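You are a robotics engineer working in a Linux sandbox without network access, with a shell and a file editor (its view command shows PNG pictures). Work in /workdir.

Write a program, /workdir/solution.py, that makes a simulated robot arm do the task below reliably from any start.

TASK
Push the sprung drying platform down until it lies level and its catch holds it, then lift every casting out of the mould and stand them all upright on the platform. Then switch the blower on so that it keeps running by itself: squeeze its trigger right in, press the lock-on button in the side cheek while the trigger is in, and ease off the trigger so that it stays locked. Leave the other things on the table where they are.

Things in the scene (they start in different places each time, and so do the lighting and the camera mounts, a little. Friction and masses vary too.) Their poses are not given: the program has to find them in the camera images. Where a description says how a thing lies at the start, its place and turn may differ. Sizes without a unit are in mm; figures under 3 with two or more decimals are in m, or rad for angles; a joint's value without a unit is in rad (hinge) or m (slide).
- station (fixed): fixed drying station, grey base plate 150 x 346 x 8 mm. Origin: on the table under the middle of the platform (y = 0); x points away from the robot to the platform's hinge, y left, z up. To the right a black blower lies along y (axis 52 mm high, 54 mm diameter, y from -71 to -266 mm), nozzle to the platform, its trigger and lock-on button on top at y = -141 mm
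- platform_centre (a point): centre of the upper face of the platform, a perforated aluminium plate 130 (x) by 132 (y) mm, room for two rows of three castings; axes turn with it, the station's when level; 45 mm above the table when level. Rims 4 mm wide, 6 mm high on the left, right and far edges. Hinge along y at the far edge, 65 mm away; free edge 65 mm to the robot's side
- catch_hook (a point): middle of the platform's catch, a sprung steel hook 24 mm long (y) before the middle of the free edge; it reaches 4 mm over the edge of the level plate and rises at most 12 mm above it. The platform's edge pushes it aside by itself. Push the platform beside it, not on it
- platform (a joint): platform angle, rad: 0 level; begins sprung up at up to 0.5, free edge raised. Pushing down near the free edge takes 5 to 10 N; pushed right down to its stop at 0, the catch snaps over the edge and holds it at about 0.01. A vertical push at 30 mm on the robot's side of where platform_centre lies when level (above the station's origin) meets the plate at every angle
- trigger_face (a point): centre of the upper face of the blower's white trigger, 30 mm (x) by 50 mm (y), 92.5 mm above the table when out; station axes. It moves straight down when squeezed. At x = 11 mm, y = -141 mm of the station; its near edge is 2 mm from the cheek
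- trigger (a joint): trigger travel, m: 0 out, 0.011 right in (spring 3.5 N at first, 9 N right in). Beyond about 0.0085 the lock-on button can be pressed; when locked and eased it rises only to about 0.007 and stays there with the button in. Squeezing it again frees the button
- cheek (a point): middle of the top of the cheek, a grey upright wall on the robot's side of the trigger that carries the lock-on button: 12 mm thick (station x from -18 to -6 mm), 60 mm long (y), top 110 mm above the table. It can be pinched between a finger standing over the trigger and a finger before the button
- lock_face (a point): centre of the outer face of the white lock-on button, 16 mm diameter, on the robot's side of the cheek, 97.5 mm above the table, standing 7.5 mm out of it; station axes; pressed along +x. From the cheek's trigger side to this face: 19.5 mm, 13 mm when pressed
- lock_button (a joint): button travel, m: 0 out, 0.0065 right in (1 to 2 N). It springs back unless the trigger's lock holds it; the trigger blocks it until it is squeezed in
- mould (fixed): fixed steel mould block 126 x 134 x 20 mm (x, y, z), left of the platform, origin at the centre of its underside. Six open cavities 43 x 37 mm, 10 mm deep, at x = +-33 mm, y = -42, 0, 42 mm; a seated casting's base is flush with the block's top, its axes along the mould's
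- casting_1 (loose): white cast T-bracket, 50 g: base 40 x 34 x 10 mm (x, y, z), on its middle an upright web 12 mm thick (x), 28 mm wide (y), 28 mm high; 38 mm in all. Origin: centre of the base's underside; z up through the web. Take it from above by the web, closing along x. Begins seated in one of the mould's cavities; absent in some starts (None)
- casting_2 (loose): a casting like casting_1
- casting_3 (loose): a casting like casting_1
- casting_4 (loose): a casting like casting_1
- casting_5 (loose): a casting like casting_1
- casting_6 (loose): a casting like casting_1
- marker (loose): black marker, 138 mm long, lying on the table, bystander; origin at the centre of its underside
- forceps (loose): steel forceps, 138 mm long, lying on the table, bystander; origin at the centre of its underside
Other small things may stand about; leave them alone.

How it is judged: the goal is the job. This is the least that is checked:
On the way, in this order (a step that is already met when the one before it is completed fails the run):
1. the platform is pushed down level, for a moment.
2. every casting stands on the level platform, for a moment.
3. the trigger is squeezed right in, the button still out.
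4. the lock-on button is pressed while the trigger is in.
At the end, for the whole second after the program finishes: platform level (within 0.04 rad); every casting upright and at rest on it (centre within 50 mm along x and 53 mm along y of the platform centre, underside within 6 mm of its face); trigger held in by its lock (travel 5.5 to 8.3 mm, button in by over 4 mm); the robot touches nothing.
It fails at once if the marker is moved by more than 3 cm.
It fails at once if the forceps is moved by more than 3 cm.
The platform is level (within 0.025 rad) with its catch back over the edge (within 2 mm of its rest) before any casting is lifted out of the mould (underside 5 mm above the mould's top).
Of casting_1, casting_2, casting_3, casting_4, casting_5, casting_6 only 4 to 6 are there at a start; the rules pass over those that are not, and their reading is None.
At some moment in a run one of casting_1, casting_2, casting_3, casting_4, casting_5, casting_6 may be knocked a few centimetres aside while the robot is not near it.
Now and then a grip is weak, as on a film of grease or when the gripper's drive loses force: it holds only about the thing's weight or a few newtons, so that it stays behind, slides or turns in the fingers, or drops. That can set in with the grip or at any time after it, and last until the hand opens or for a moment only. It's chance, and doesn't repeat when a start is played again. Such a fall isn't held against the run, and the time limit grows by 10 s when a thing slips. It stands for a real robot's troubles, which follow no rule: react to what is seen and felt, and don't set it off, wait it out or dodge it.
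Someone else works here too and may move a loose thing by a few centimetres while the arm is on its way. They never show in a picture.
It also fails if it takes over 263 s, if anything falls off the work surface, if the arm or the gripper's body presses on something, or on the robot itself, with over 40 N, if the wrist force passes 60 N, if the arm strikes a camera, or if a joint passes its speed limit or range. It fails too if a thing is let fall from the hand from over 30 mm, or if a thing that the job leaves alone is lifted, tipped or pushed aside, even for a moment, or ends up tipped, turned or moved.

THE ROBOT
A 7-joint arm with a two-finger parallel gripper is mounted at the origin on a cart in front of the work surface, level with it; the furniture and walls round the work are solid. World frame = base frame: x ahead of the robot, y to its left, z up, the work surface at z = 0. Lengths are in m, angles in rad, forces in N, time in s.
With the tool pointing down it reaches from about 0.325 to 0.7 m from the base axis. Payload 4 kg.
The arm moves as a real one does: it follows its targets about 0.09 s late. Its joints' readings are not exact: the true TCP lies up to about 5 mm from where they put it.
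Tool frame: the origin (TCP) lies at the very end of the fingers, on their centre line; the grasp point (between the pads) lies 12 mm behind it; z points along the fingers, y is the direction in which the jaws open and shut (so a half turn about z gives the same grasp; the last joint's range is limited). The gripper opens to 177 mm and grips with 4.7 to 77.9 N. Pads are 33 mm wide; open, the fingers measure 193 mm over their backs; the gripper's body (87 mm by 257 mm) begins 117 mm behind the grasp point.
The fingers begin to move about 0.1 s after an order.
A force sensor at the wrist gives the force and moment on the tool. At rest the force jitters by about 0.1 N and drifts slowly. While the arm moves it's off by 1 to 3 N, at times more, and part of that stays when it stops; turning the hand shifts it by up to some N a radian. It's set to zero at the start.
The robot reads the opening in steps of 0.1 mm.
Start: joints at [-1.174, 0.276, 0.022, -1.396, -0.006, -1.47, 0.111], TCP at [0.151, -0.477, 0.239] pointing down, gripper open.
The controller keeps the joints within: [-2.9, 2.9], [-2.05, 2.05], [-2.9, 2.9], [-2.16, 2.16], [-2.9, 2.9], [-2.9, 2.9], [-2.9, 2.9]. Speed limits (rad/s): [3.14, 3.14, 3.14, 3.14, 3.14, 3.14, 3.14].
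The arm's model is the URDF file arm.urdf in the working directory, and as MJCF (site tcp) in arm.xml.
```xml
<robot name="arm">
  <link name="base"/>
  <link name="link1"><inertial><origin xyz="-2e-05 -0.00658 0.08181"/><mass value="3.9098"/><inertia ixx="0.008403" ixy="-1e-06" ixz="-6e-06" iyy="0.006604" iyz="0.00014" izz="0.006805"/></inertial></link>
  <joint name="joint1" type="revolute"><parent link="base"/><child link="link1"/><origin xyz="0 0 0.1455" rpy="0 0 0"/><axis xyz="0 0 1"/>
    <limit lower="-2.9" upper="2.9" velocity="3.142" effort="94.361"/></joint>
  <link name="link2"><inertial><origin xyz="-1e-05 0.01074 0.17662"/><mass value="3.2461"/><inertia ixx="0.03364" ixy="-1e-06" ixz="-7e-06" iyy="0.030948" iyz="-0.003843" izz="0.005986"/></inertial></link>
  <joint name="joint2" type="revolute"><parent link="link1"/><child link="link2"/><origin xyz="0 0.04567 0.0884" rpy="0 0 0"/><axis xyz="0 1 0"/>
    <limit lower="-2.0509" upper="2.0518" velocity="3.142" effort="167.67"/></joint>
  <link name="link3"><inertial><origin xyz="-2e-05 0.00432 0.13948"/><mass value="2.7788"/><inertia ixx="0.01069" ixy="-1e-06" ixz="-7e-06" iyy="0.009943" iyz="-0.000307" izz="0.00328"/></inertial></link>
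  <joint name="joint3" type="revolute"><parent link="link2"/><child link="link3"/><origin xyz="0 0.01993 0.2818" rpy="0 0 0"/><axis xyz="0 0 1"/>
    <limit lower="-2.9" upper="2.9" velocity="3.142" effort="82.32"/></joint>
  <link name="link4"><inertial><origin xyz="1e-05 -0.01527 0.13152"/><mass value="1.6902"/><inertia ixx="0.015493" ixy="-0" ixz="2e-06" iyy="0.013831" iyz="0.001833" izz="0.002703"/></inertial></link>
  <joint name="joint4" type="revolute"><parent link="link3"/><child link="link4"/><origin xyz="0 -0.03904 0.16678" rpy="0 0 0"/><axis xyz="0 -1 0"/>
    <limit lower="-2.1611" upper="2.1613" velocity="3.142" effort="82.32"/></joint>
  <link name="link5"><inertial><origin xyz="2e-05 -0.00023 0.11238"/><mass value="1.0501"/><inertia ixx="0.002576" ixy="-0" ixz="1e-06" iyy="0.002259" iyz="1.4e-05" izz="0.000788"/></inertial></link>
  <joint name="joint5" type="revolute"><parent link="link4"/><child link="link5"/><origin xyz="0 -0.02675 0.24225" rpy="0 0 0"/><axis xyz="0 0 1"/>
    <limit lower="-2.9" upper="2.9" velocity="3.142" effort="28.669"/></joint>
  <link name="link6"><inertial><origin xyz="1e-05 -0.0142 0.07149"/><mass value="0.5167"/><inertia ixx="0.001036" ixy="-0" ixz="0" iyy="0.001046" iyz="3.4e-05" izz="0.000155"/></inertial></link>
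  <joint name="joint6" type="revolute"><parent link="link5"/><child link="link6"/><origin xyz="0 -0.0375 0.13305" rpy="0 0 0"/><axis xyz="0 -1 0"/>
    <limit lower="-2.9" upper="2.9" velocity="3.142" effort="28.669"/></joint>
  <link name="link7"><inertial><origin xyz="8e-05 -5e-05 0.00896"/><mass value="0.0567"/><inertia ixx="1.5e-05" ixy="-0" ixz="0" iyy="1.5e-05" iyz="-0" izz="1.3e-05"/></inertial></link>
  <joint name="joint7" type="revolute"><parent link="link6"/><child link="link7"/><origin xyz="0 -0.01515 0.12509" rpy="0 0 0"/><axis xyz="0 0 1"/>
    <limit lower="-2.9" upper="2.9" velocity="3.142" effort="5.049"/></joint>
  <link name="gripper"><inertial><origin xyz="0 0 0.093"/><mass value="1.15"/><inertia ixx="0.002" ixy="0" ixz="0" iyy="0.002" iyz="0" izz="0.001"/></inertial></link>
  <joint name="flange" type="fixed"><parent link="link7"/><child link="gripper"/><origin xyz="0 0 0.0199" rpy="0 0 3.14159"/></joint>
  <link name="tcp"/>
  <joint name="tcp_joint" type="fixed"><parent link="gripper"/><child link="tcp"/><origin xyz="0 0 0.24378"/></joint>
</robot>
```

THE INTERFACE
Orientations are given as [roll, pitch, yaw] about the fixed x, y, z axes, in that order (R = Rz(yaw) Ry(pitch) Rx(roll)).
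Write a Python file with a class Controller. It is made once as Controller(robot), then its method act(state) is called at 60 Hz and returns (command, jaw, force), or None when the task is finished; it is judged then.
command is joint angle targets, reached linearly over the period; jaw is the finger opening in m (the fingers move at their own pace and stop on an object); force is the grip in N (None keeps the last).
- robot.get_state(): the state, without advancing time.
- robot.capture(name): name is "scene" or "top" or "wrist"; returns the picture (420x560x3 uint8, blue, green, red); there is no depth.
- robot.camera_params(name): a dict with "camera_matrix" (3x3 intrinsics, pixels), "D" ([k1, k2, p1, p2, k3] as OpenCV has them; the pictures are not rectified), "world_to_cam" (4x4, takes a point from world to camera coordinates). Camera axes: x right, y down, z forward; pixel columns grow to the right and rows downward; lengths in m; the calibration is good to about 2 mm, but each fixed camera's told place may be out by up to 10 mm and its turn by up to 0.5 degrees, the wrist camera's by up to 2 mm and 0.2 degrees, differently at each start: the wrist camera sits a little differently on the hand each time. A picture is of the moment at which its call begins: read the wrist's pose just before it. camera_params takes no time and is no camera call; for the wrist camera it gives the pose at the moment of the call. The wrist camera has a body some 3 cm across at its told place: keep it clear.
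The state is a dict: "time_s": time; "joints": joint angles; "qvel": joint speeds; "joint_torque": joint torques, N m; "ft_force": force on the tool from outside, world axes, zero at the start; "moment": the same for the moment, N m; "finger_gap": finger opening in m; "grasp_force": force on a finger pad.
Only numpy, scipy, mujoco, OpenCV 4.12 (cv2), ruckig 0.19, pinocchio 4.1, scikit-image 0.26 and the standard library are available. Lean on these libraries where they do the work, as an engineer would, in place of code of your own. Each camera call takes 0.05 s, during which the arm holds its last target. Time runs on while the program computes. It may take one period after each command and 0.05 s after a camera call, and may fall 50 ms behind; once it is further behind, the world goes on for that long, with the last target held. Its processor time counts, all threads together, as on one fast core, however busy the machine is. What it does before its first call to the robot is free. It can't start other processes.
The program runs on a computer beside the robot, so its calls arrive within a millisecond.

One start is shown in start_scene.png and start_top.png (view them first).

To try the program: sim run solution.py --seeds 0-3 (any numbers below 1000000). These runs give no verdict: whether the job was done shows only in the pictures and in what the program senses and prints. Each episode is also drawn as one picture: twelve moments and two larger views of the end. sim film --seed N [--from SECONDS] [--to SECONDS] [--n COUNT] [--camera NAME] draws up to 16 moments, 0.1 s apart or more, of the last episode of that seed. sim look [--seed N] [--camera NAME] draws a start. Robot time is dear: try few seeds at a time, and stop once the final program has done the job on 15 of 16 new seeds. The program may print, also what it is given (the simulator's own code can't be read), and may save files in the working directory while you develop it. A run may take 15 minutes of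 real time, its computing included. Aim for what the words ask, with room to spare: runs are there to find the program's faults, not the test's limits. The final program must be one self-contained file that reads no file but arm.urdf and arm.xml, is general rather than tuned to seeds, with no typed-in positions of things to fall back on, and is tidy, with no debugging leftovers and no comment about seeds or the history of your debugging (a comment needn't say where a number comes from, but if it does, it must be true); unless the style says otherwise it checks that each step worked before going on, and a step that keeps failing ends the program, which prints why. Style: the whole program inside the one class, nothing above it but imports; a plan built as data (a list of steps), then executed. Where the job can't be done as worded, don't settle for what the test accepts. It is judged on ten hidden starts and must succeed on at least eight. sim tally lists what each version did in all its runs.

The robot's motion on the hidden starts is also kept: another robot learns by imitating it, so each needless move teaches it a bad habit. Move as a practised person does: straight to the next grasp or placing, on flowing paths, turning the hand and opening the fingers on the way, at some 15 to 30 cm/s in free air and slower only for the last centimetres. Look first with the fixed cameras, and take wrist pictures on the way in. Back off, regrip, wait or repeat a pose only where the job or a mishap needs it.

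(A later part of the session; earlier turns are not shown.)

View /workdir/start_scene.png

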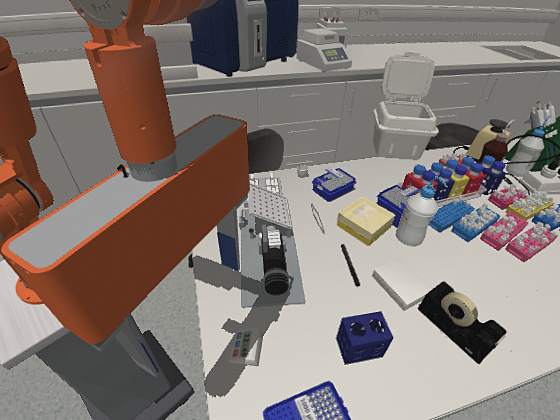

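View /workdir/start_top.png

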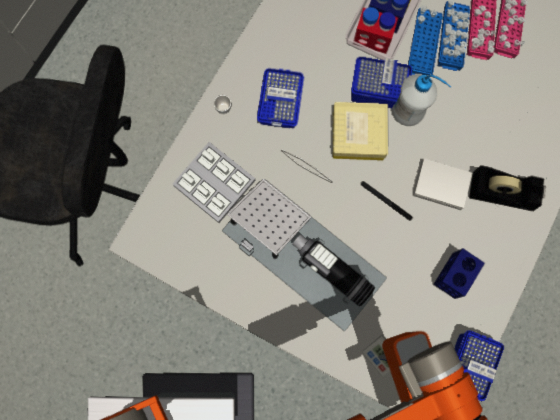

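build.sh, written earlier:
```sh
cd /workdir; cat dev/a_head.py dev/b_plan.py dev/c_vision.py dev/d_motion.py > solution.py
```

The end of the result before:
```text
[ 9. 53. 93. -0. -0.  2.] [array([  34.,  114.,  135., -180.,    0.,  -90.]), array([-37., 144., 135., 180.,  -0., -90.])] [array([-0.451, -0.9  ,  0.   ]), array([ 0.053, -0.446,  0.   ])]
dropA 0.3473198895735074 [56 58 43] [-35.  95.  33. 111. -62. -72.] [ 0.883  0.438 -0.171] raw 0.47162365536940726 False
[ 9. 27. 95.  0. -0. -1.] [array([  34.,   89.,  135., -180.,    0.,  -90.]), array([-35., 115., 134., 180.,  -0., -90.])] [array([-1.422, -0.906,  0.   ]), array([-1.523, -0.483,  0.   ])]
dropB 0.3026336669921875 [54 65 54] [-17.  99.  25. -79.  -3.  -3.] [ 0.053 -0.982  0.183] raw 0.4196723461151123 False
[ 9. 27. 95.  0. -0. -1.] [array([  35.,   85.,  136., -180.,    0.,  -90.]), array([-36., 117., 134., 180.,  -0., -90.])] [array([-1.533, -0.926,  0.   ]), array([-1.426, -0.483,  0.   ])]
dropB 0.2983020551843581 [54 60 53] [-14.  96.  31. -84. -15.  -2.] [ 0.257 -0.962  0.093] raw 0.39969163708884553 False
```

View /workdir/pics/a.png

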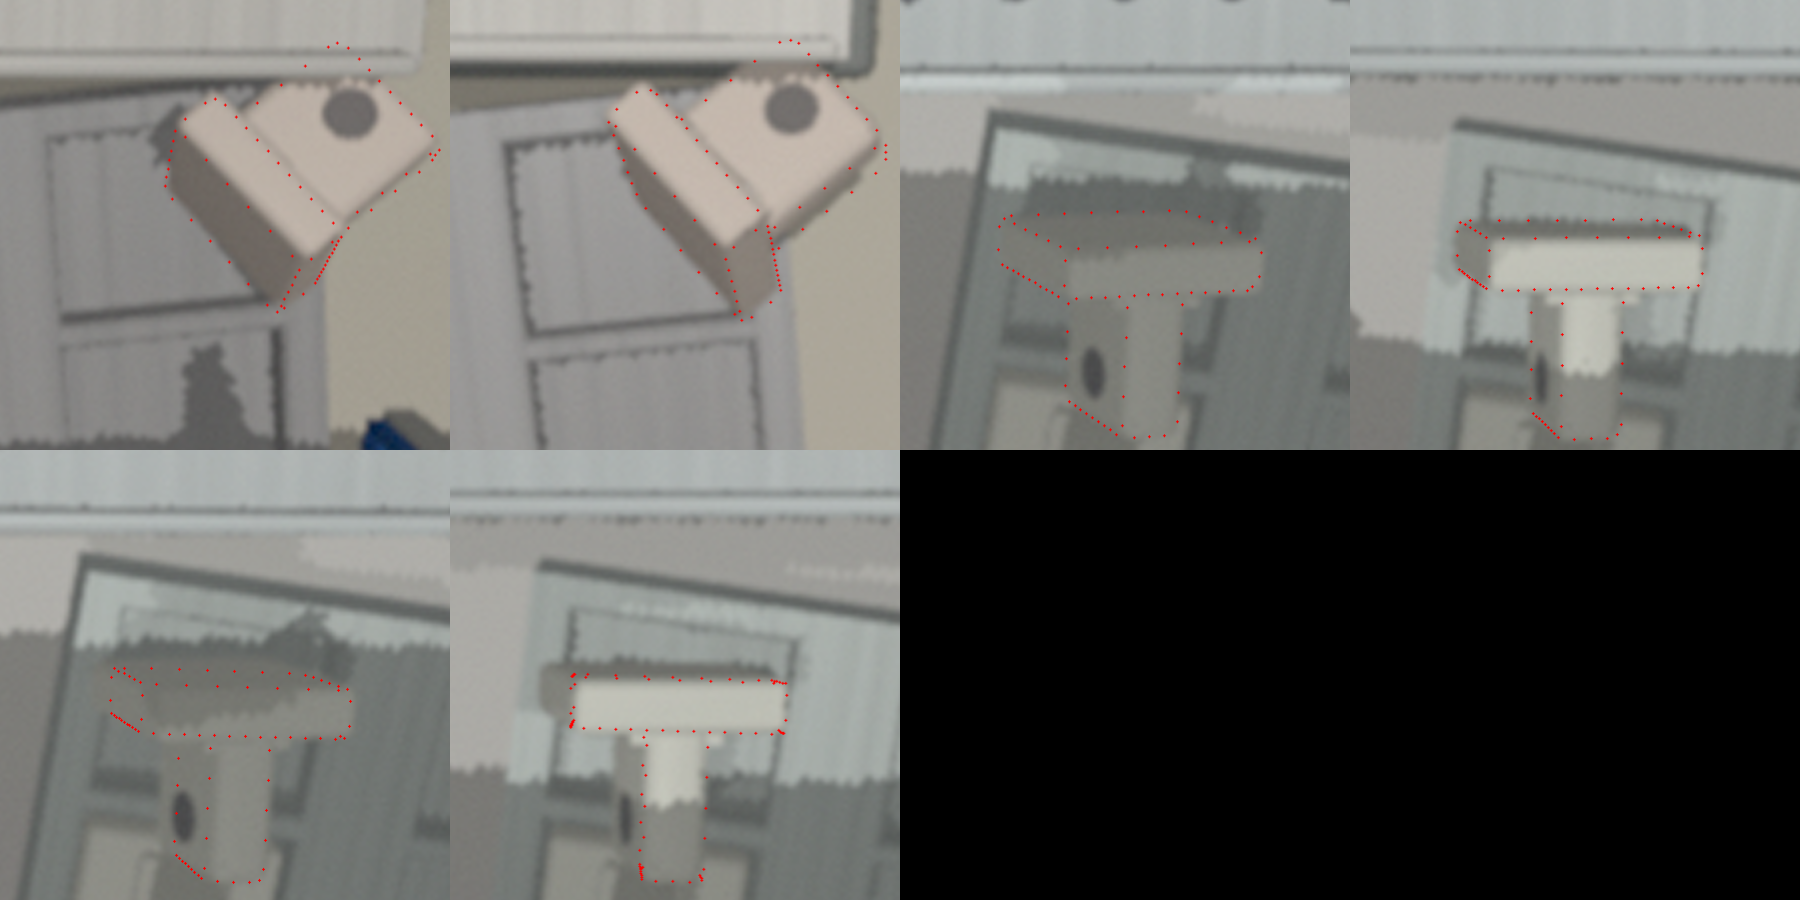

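```bash
cd /workdir; python - <<'E'
def rep(s,a,b):
    assert s.count(a)==1,(s.count(a),a); return s.replace(a,b)
def cut(s,a,b,new):
    i=s.index(a);j=s.index(b,i);return s[:i]+new+s[j:]
p='dev/c_vision.py';s=open(p).read()
s=rep(s,"""        layers = cv2.merge([view.grey, cv2.GaussianBlur(tint, (0, 0), 1.3)])
""","""        view.tint = cv2.GaussianBlur(tint, (0, 0), 1.3)
        layers = cv2.merge([view.grey, view.tint])
""")
s=rep(s,"""            moved = np""","""            if fit.score > self.SURE:
                self.tints.append(view.tint[self.silhouette(view, [fit], -0.002) > 0][::5])
            moved = np""")
s=rep(s,"""        known = np.zeros(view.clear.shape, np.uint8)
""","""        known = self.silhouette(view, self.others(casting), 0)
""")
s=cut(s,"        for pose, box in self.solids_of(self.others(casting)):\n            cv2.fill","        weight = 1","")
s=rep(s,"    def reseat(",'''    def silhouette(self, view, castings, margin):
        mask = np.zeros(view.clear.shape, np.uint8)
        for pose, box in self.solids_of(castings):
            corners = self.project(view, self.apply(pose, self.grid(*(box + [[-margin], [margin]]).T)))
            cv2.fillConvexPoly(mask, cv2.convexHull(corners.round().astype(np.int32)), 1)
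        return mask

    def casting_colour(self, view, casting):
        """For each pixel, 0 to 1: is its tint one seen on castings, and rare elsewhere?"""
        def cells(tints):
            return np.clip(125 * tints + 64, 0, 127).astype(int) @ (128, 1)

        def histogram(indices):
            counts = np.bincount(indices, minlength=128 ** 2).reshape(128, 128)
            return cv2.GaussianBlur(counts / max(1, len(indices)), (0, 0), 1.0).ravel()

        unknown = view.clear > self.silhouette(view, self.others(casting), 0.002)
        picture = cells(view.tint)
        own, rest = histogram(cells(np.vstack(self.tints))), histogram(picture[unknown])
        return ((own / (own + 4 * rest + 1e-5))[picture] * unknown).astype(np.float32)

    def reseat(''')
open(p,'w').write(s)
p='dev/a_head.py';s=open(p).read()
s=rep(s,"        self.castings = []\n","        self.castings, self.tints = [], [np.zeros((0, 2))]\n")
open(p,'w').write(s)
E
sh dev/build.sh; cat > dev/m8.py <<'E'
from c import *
from solution import *
out=[]
for t,i,k in (('dropA',-2,None),('dropB',-2,None),('dropB',8,None),('05a22430',5,2),('05cb5950',4,0),('0505daba',4,0),('052f36d5',-1,1),('05bb2091',7,None),('05ce5df3',10,None)):
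    C=Controller(None);sh,L=load(t)
    for s in sh[3:i]+[sh[i]]:
        d=pickle.loads(pickle.dumps(s[5]));C.__dict__.update(d);C.held=None;v=C.make_view(*s[:4]);C.track(v)
    c=C.castings[k] if k is not None else None
    m=C.casting_colour(v,c);out.append((v.image*.4+np.dstack([0*m,m*150,m*150])).astype(np.uint8))
tile(out,3)
E
python dev/m8.py; sim run dev/p3.py --seeds 20-27 | grep -v drawn
```

View /workdir/pics/a.png

```text
seed 20: ran (76.63 s, 53.44 s of it while the program computed)
  peaks (forces smoothed over 0.04 s; joint_speed as a share of its limit): {'wrist_N': 21.35, 'joint_speed': 0.41}
  printed:
    tag 055e7570
    6.8 s: the grip is weak, gripping again
      low 10.9 #3 0.14 [27 37 43] [-47. 179.  10.   0.   0.   8.]
      low 10.9 #4 0.09 [15 14 20] [ 18. 189.  10.   0.   0.   8.]
      search 11.1 1 18 2 0.14 [28 42 44] [ -49.  175.   20.    0.    0. -169.]
      search 12.3 1 18 2 0.21 [33 35 40] [ -47.  175.   15.    0.    0. -171.]
      search 13.3 1 18 2 0.2 [33 36 40] [ -43.  177.   18.    0.    0. -171.]
      search 13.3 2 306 3 0.22 [54 53 58] [-59. 304.   3.   4.   5. 107.]
      search 13.3 2 306 3 0.31 [55 61 27] [ -9. 278.  30. 177.  50. -74.]
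    13.3 s, stand casting 2 on the platform: a casting is nowhere to be seen
      search 21.6 1 18 2 0.22 [29 35 40] [  22.  185.   20.    0.    0. -172.]
      search 22.7 1 18 2 0.19 [33 35 40] [ -43.  177.   18.    0.    0. -171.]
      search 22.7 2 306 3 0.22 [61 58 57] [-17. 308.  15. 174.  64. 101.]
      search 22.7 2 306 3 0.29 [55 60 30] [  -9.  279.   28. -175.   51.  -69.]
    22.7 s, stand casting 2 on the platform: a casting is nowhere to be seen
      search 35.0 1 18 2 0.22 [33 35 40] [  22.  185.   20.    0.    0. -172.]
      search 36.1 1 18 2 0.2 [33 35 40] [ -43.  177.   18.    0.    0. -172.]
      search 36.1 2 306 3 0.29 [56 61 27] [ -9. 280.  26. 178.  51. -73.]
      search 36.1 2 306 3 0.29 [55 61 27] [ -9. 279.  27. 177.  50. -73.]
    36.1 s, stand casting 2 on the platform: a casting is nowhere to be seen
      search 46.2 1 18 2 0.21 [30 35 40] [ -47.  175.   15.    0.    0. -172.]
      search 47.2 1 18 2 0.2 [33 35 40] [ -43.  177.   18.    0.    0. -171.]
      search 47.2 2 306 3 0.3 [55 61 27] [ -9. 279.  28. 176.  51. -75.]
      search 47.2 2 306 3 0.3 [56 61 27] [ -9. 280.  26. 178.  52. -73.]
    47.2 s, stand casting 2 on the platform: a casting is nowhere to be seen
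      search 56.5 1 18 2 0.22 [29 35 40] [  22.  185.   20.    0.    0. -172.]
      search 57.6 1 18 2 0.2 [33 35 40] [ -43.  177.   20.    0.    0. -171.]
      search 57.6 2 306 3 0.23 [65 58 57] [-17. 308.  15. 174.  65. 101.]
      search 57.6 2 306 3 0.3 [55 61 27] [ -9. 279.  27. 177.  51. -74.]
    57.6 s, stand casting 2 on the platform: a casting is nowhere to be seen
      search 65.9 1 18 2 0.21 [33 35 40] [  22.  186.   20.    0.    0. -172.]
      search 66.9 1 18 2 0.19 [40 36 40] [  29.  198.   17.    0.    0. -171.]
      search 66.9 2 306 3 0.3 [56 61 27] [ -9. 279.  27. 177.  51. -75.]
      search 66.9 2 306 3 0.28 [56 61 27] [ -9. 282.  22. 179.  51. -71.]
    66.9 s, stand casting 2 on the platform: a casting is nowhere to be seen
    Stopped: could not stand casting 2 on the platform: a casting is nowhere to be seen
    scores [0.086 0.437 0.538 0.6  ] dz 0.0007
    [-26. -40.   0.] [-41. 138.   8.] [ 24. 147.   8.] [-35.  96.   8.] [ 18. 189.   8.]
seed 21: ran (35.13 s, 0.48 s of it while the program computed)
  peaks (forces smoothed over 0.04 s; joint_speed as a share of its limit): {'wrist_N': 21.8, 'joint_speed': 0.4}
  printed:
    tag 05cc9313
    Done: 5 castings stand on the platform, the blower is locked on
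    scores [0.401 0.435 0.511 0.59 ] dz 0.0005
    [-26. -39.   2.] [ 25. -40.   1.] [-26.   1.   2.] [26.  0.  1.] [-26.  40.   2.]
seed 22: ran (40.74 s, 0.44 s of it while the program computed)
  peaks (forces smoothed over 0.04 s; joint_speed as a share of its limit): {'wrist_N': 21.08, 'joint_speed': 0.37}
  printed:
    tag 05d0f1d6
    6.8 s: the grip is weak, gripping again
    Done: 6 castings stand on the platform, the blower is locked on
    scores [0.392 0.416 0.484 0.588] dz 0.0007
    [-26. -40.   2.] [ 26. -40.  -0.] [-27.   0.   1.] [26. -0. -0.] [-26.  40.   1.] [26. 40.  0.]
seed 23: ran (29.15 s, 0.23 s of it while the program computed)
  peaks (forces smoothed over 0.04 s; joint_speed as a share of its limit): {'wrist_N': 22.34, 'joint_speed': 0.41}
  printed:
    tag 050835d2
    Done: 4 castings stand on the platform, the blower is locked on
    scores [0.408 0.446 0.503 0.584] dz 0.0004
    [-27.   1.   2.] [26.  1.  0.] [-26.  40.   1.] [25. 42.  0.]
seed 24: ran (35.71 s, 0.31 s of it while the program computed)
  peaks (forces smoothed over 0.04 s; joint_speed as a share of its limit): {'wrist_N': 22.87, 'joint_speed': 0.38}
  printed:
    tag 05667ac3
    16.5 s: the grip is weak, gripping again
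    Done: 5 castings stand on the platform, the blower is locked on
    scores [0.387 0.41  0.465 0.564] dz 0.0004
    [-23. -38.   1.] [ 29. -40.  -1.] [-24.  -1.   0.] [28. -0.  1.] [-24.  40.   0.]
seed 25: ran (34.73 s, 0.36 s of it while the program computed)
  peaks (forces smoothed over 0.04 s; joint_speed as a share of its limit): {'wrist_N': 30.07, 'joint_speed': 0.36}
  printed:
    tag 062530bd
    26.9 s, lock the blower on: the lock-on button did not go in
    29.5 s, lock the blower on: the lock-on button did not go in
    Done: 4 castings stand on the platform, the blower is locked on
    scores [0.376 0.422 0.462 0.575] dz 0.001
    [-24.   0.  -1.] [28.  1. -0.] [-24.  41.   0.] [28. 40.  0.]
seed 26: ran (36.73 s, 0.7 s of it while the program computed)
  peaks (forces smoothed over 0.04 s; joint_speed as a share of its limit): {'wrist_N': 23.96, 'joint_speed': 0.37}
  printed:
    tag 05d74c6d
      low 12.4 #0 0.27 [28 35 40] [-22. -35.  46.   0.   0.  -2.]
      low 17.5 #0 0.29 [33 35 41] [-25. -42.  46.   0.   0.  -2.]
      low 17.5 #1 0.27 [29 35 40] [ 27. -43.  46.   0.   0.  -1.]
      low 20.0 #2 0.32 [20 14 15] [-25.  -5.  46.   0.   0.  -0.]
      low 20.0 #2 0.32 [20 14 15] [-25.  -5.  46.   0.   0.  -0.]
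      low 22.5 #0 0.3 [33 35 40] [-25. -42.  46.   0.   0.  -2.]
      low 22.5 #0 0.3 [33 35 40] [-25. -42.  46.   0.   0.  -2.]
      low 22.5 #1 0.33 [33 35 40] [ 27. -43.  46.   0.   0.  -1.]
      low 22.5 #2 0.22 [28 35 40] [-25.   1.  46.   0.   0.  -0.]
      low 22.5 #2 0.28 [17 33 40] [-25.   1.  46.   0.   0.  -0.]
      search 22.7 1 18 2 0.31 [29 35 40] [-22. -84.  79.   0.   0. 179.]
      search 23.7 1 18 2 0.55 [33 35 40] [ -25.   -5.   45.    0.    0. -180.]
      low 29.3 #1 0.31 [29 35 40] [ 27. -42.  46.   0.   0.  -1.]
      low 29.3 #2 0.28 [33 35 41] [ -25.   -5.   45.    0.    0. -180.]
      low 29.3 #2 0.24 [27 34 41] [ -25.   -5.   45.    0.    0. -180.]
      low 29.3 #3 0.29 [29 35 40] [28.  4. 46.  0.  0. -0.]
      low 35.4 #2 0.33 [23 35 39] [ -25.   -5.   45.    0.    0. -180.]
    Done: 5 castings stand on the platform, the blower is locked on
    scores [0.219 0.285 0.438 0.59 ] dz 0.0003
    [-25. -42.  -2.] [ 27. -42.  -1.] [ -25.   -5. -180.] [28.  4. -0.] [-24.  40.  -0.]
seed 27: ran (40.87 s, 0.38 s of it while the program computed)
  peaks (forces smoothed over 0.04 s; joint_speed as a share of its limit): {'wrist_N': 23.19, 'joint_speed': 0.38}
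  printed:
    tag 0567a0ce
    27.0 s: the grip is weak, gripping again
    Done: 6 castings stand on the platform, the blower is locked on
    scores [0.405 0.434 0.483 0.614] dz 0.0004
    [-27. -41.  -1.] [ 26. -40.  -2.] [-27.  -0.  -0.] [26.  0. -2.] [-27.  39.   1.] [25. 41. -0.]
8 run
```

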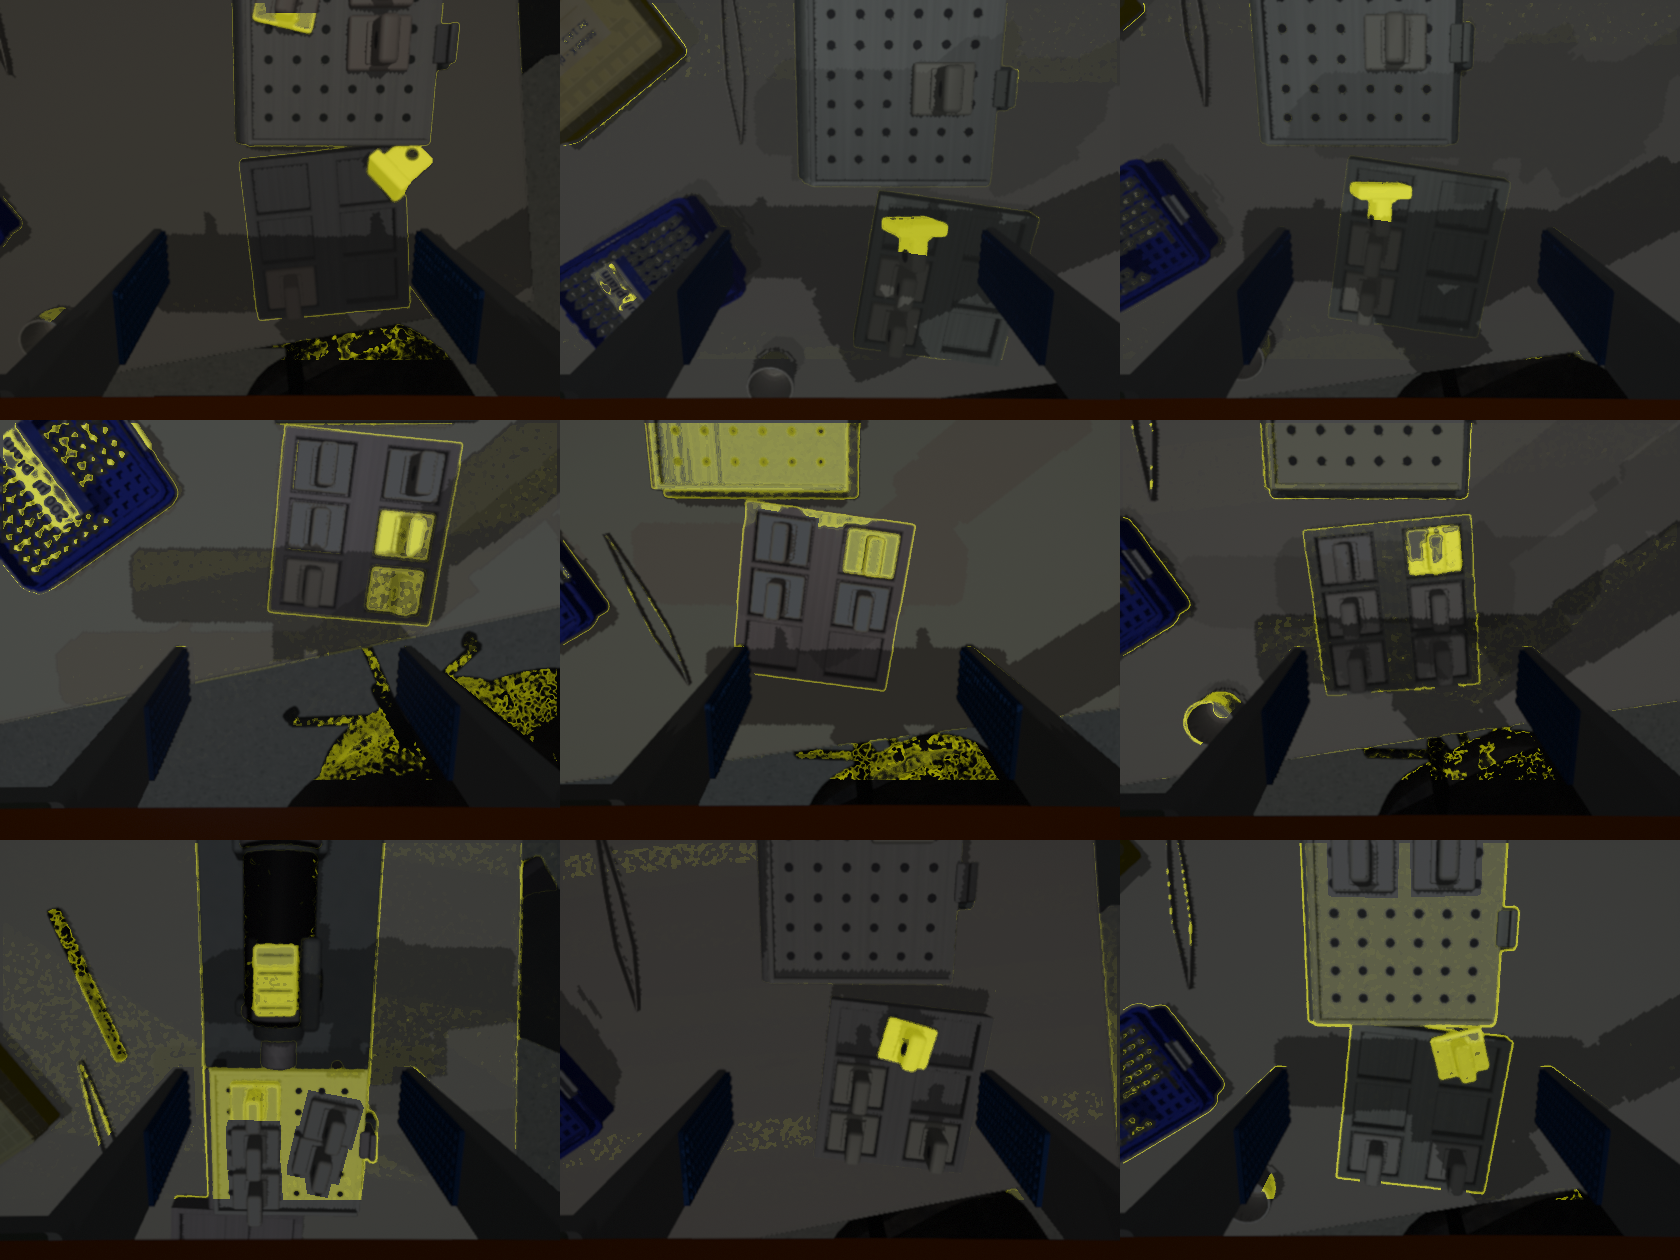

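```bash
cd /workdir; python dev/l.py 062530bd 24.4 27 4; python dev/l.py 062530bd 30.4 32 4; cat > dev/m9.py <<'E'
from c import *
from solution import *
C=Controller(None);out=[];own=[C.BASE,C.WEB]
sh,L=load('055e7570');v=C.make_view(*sh[0][:4]);d=sh[1][5]
out.append(draw(C,v,[(C.mould_edges,d['mould'],(0,0,255))],4,(d['mould'][:3,3],(600,600))))
for t,ii in (('055e7570',(3,7)),('05d74c6d',(5,7,10,13,14,17))):
  sh,L=load(t)
  for i in ii:
    v=C.make_view(*sh[i][:4]);d=sh[i][5];print(sh[i][3]['time_s'],sh[i][4])
    out.append(draw(C,v,[(C.casting_edges,c.pose,(0,0,255),own) for c in d['castings']],2.2,(C.apply(d['mould' if t[2]=='5' else 'station'],(0,0,.04)),(600,600))))
tile(out,3)
E
python dev/m9.py
```

View /workdir/pics/a.png

```text
24.44 [  -4.8 -104.9  131.8] [  1.6 -79.3 131.3] [-0.8 -1.3  0. ] [0.035 0.    0.035]
24.51 [  -8.1 -120.1  131.9] [ -2.2 -97.5 131.5] [-0.6 -0.6 -0.2] [0.035 0.    0.035]
24.57 [ -10.4 -131.2  131.9] [  -5.7 -115.5  131.7] [ 0.1 -0.6  0.1] [0.035 0.    0.035]
24.69 [ -11.9 -138.   131.6] [ -10.9 -138.8  132.5] [-0.1 -3.3  0.2] [0.035 0.    0.035]
24.76 [ -12.5 -140.7  128.9] [ -11.6 -138.   131.7] [ 0.2 -0.1 -0.3] [0.035 0.    0.035]
24.82 [ -12.7 -141.1  123.8] [ -12.  -137.1  129.8] [0.  0.5 0.9] [0.035 0.    0.035]
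24.89 [ -12.9 -141.2  118.2] [ -12.4 -138.1  126.1] [-0.  -0.1  0.1] [0.035 0.    0.035]
24.96 [ -13.1 -141.3  112.6] [ -12.6 -139.6  122.3] [0.1 0.  0.9] [0.035 0.    0.035]
25.02 [ -13.3 -141.3  107. ] [ -12.6 -140.7  117.8] [ 0.3 -0.5  0.2] [0.035 0.    0.035]
25.09 [ -13.4 -141.4  101.4] [ -12.8 -140.4  111.9] [-0.3  0.4 -0. ] [0.035 0.    0.035]
25.16 [ -13.6 -141.5   96.2] [ -13.1 -139.9  105.7] [-0.1  0.1 -0.1] [0.035 0.    0.035]
25.23 [ -13.7 -141.5   93.1] [ -13.5 -139.6   99.7] [ 0.8  0.2 -0.9] [0.035 0.    0.035]
25.29 [ -13.7 -141.5   92.1] [ -13.9 -139.5   95.1] [-0.1  0.4 -0.5] [0.035 0.    0.035]
25.36 [ -13.7 -141.5   90.7] [ -14.  -139.7   93. ] [-0.6  0.6  2.4] [0.035  1.6207 0.035 ]
25.43 [ -13.7 -141.5   89.3] [ -13.9 -139.7   92.3] [-1.9  0.   3.9] [0.035  1.8195 0.035 ]
25.49 [ -13.7 -141.5   87.8] [ -13.9 -139.6   90.9] [-1.9  0.1  4.2] [0.035  2.1789 0.035 ]
25.56 [ -13.7 -141.5   86.3] [ -13.9 -139.6   89.3] [-2.3  0.3  5. ] [0.035  2.5586 0.035 ]
25.62 [ -13.7 -141.5   84.9] [ -13.9 -139.7   87.8] [-2.4  0.8  5.8] [0.035  2.9427 0.035 ]
25.69 [ -13.7 -141.5   83.4] [ -13.9 -139.7   86.4] [-2.7  0.9  6.8] [0.035  3.2842 0.035 ]
25.76 [ -13.7 -141.5   81.9] [ -13.9 -139.7   85.1] [-3.1  1.4  7. ] [0.035  3.6159 0.035 ]
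25.82 [ -13.7 -141.5   80.5] [ -13.9 -139.7   83.7] [-2.8  1.   7.9] [0.035  3.9441 0.035 ]
25.89 [ -13.7 -141.5   79. ] [ -13.9 -139.7   82.4] [-3.6  1.   8.7] [0.035 4.272 0.035]
25.96 [ -13.7 -141.5   81. ] [ -13.9 -139.7   82. ] [-5.3  1.2 14.8] [0.035  7.2252 0.009 ]
26.02 [ -13.7 -141.5   81. ] [ -13.8 -139.7   82. ] [-5.5  1.3 16.1] [0.035  7.9793 0.009 ]
26.09 [ -13.7 -141.5   81. ] [ -10.7 -139.7   82. ] [2.9 0.5 8.3] [0.0282 5.249  0.009 ]
26.16 [ -13.7 -141.5   81. ] [ -13.5 -139.9   81.9] [-11.1   2.   16.2] [ 0.0168 20.786   0.009 ]
26.23 [ -13.7 -141.5   81. ] [ -14.4 -140.    81.9] [-8.9  3.8 14. ] [ 0.0153 22.6793  0.009 ]
26.29 [ -13.7 -141.5   81.4] [ -14.4 -140.    81.9] [-9.2  3.9 16.4] [ 0.0153 23.594   0.035 ]
26.36 [ -13.7 -141.5   82.8] [ -14.6 -140.    81.9] [-8.4  4.4 17.1] [ 0.0161 11.2084  0.035 ]
26.43 [ -13.7 -141.5   84.2] [ -18.  -140.3   82. ] [-17.2   4.   23.5] [ 0.0247 11.7483  0.035 ]
26.49 [ -13.7 -141.5   85.7] [ -20.1 -140.6   82.2] [-18.8   3.4  20.9] [ 0.0323 10.7014  0.035 ]
26.56 [ -13.7 -141.5   87.2] [ -19.4 -140.8   82.3] [-10.6   0.5  11.9] [0.0343 6.1026 0.035 ]
26.62 [ -13.7 -141.5   88.6] [ -18.4 -140.8   82.7] [-7.   0.3  7.6] [0.0347 4.2302 0.035 ]
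26.69 [ -13.7 -141.5   90.1] [ -17.6 -140.8   83.5] [-6.3  0.2  7.9] [0.0349 4.025  0.035 ]
26.76 [ -13.7 -141.5   91.6] [ -17.6 -140.8   84.5] [-5.9  0.4  7.6] [0.0349 3.7767 0.035 ]
26.82 [ -13.7 -141.5   93. ] [ -17.5 -140.9   85.8] [-5.3  0.4  7.2] [0.035  3.4541 0.035 ]
26.89 [ -13.7 -141.5   94.1] [ -17.3 -140.9   87.2] [-4.3  0.3  6.6] [0.035  3.1162 0.035 ]
26.96 [ -13.7 -141.5   94.9] [ -17.  -140.9   88.4] [-4.2  0.1  6.2] [0.035  2.8179 0.035 ]
30.46 [ -14.  -141.7   95.1] [ -13.  -141.8  104.8] [ 0.3 -0.5  0.2] [0.035 0.    0.035]
30.52 [ -14.1 -141.8   92.8] [ -13.6 -141.9   98.8] [ 0.3 -0.8  0.6] [0.035 0.    0.035]
30.59 [ -14.1 -141.8   91.8] [ -14.1 -141.9   94.8] [-0.7  0.2 -0.1] [0.035 0.    0.035]
30.66 [ -14.1 -141.8   90.4] [ -14.1 -142.    93. ] [-0.5  0.6  2.8] [0.035  1.6222 0.035 ]
30.73 [ -14.1 -141.8   88.9] [ -14.1 -142.    92.4] [-0.5  0.8  4.1] [0.035  1.8001 0.035 ]
30.79 [ -14.1 -141.8   87.4] [ -14.1 -142.    90.9] [-0.5  0.4  3.9] [0.035  2.1686 0.035 ]
30.86 [ -14.1 -141.8   86. ] [ -14.1 -142.    89.3] [-0.5  0.2  5.3] [0.035  2.5538 0.035 ]
30.93 [ -14.1 -141.8   84.5] [ -14.1 -142.    87.8] [-0.5  0.   5.7] [0.035  2.9362 0.035 ]
30.99 [ -14.1 -141.8   83. ] [ -14.1 -142.    86.4] [-0.7  0.4  6.9] [0.035  3.2746 0.035 ]
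31.06 [ -14.1 -141.8   81.6] [ -14.1 -142.    85.1] [-1.4  0.9  7.4] [0.035  3.6047 0.035 ]
31.12 [ -14.1 -141.8   80.1] [ -14.  -142.    83.8] [-1.5  0.7  8.1] [0.035  3.9327 0.035 ]
31.19 [ -14.1 -141.8   78.6] [ -14.  -142.    82.5] [-1.7  0.7  8.7] [0.035  4.2599 0.035 ]
31.26 [ -14.1 -141.8   81. ] [ -14. -142.   82.] [-3.4  1.  13.9] [0.035  6.8101 0.009 ]
31.32 [ -14.1 -141.8   81. ] [ -14.  -142.    81.9] [-3.8  1.2 15.7] [0.035  7.7946 0.009 ]
31.39 [ -14.1 -141.8   81. ] [ -11. -142.   82.] [5.7 0.3 9.2] [0.0283 5.2071 0.009 ]
31.46 [ -14.1 -141.8   81. ] [ -13.6 -142.1   81.9] [-4.6  2.1 17. ] [ 0.0168 21.1773  0.009 ]
31.52 [ -14.1 -141.8   81. ] [ -15.  -142.1   81.9] [-8.2  3.  16.3] [ 0.0144 26.2481  0.009 ]
31.59 [ -14.1 -141.8   81.1] [ -15.  -142.1   81.9] [-7.4  2.8 15.6] [ 0.0144 26.1169  0.0135]
31.66 [ -14.1 -141.8   82.4] [ -15.  -142.1   81.9] [-6.9  2.9 15.4] [ 0.0144 25.9792  0.0135]
31.73 [ -14.1 -141.8   83.8] [ -15.1 -142.1   81.9] [-5.   3.1 13.8] [ 0.0143 25.3686  0.0135]
31.79 [ -14.1 -141.8   85.3] [ -15.2 -142.1   82. ] [-2.8  2.7  9.2] [ 0.0143 24.3538  0.0135]
31.86 [ -14.1 -141.8   86.8] [ -15.5 -142.2   82.3] [-1.4  2.1  5.1] [ 0.0139 11.0084  0.0135]
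31.93 [ -14.1 -141.8   88.2] [ -15.7 -142.2   82.5] [-1.6  1.5  4.1] [0.0138 8.4369 0.0135]
31.99 [ -14.1 -141.8   89.7] [ -15.7 -142.3   83.2] [-1.   1.   1.9] [0.0137 7.4864 0.0135]
5.0 pick
12.3333 find_lost
8.8083 place
12.4417 place
17.5083 place
22.4583 place
23.6583 find_lost
29.2833 place
```

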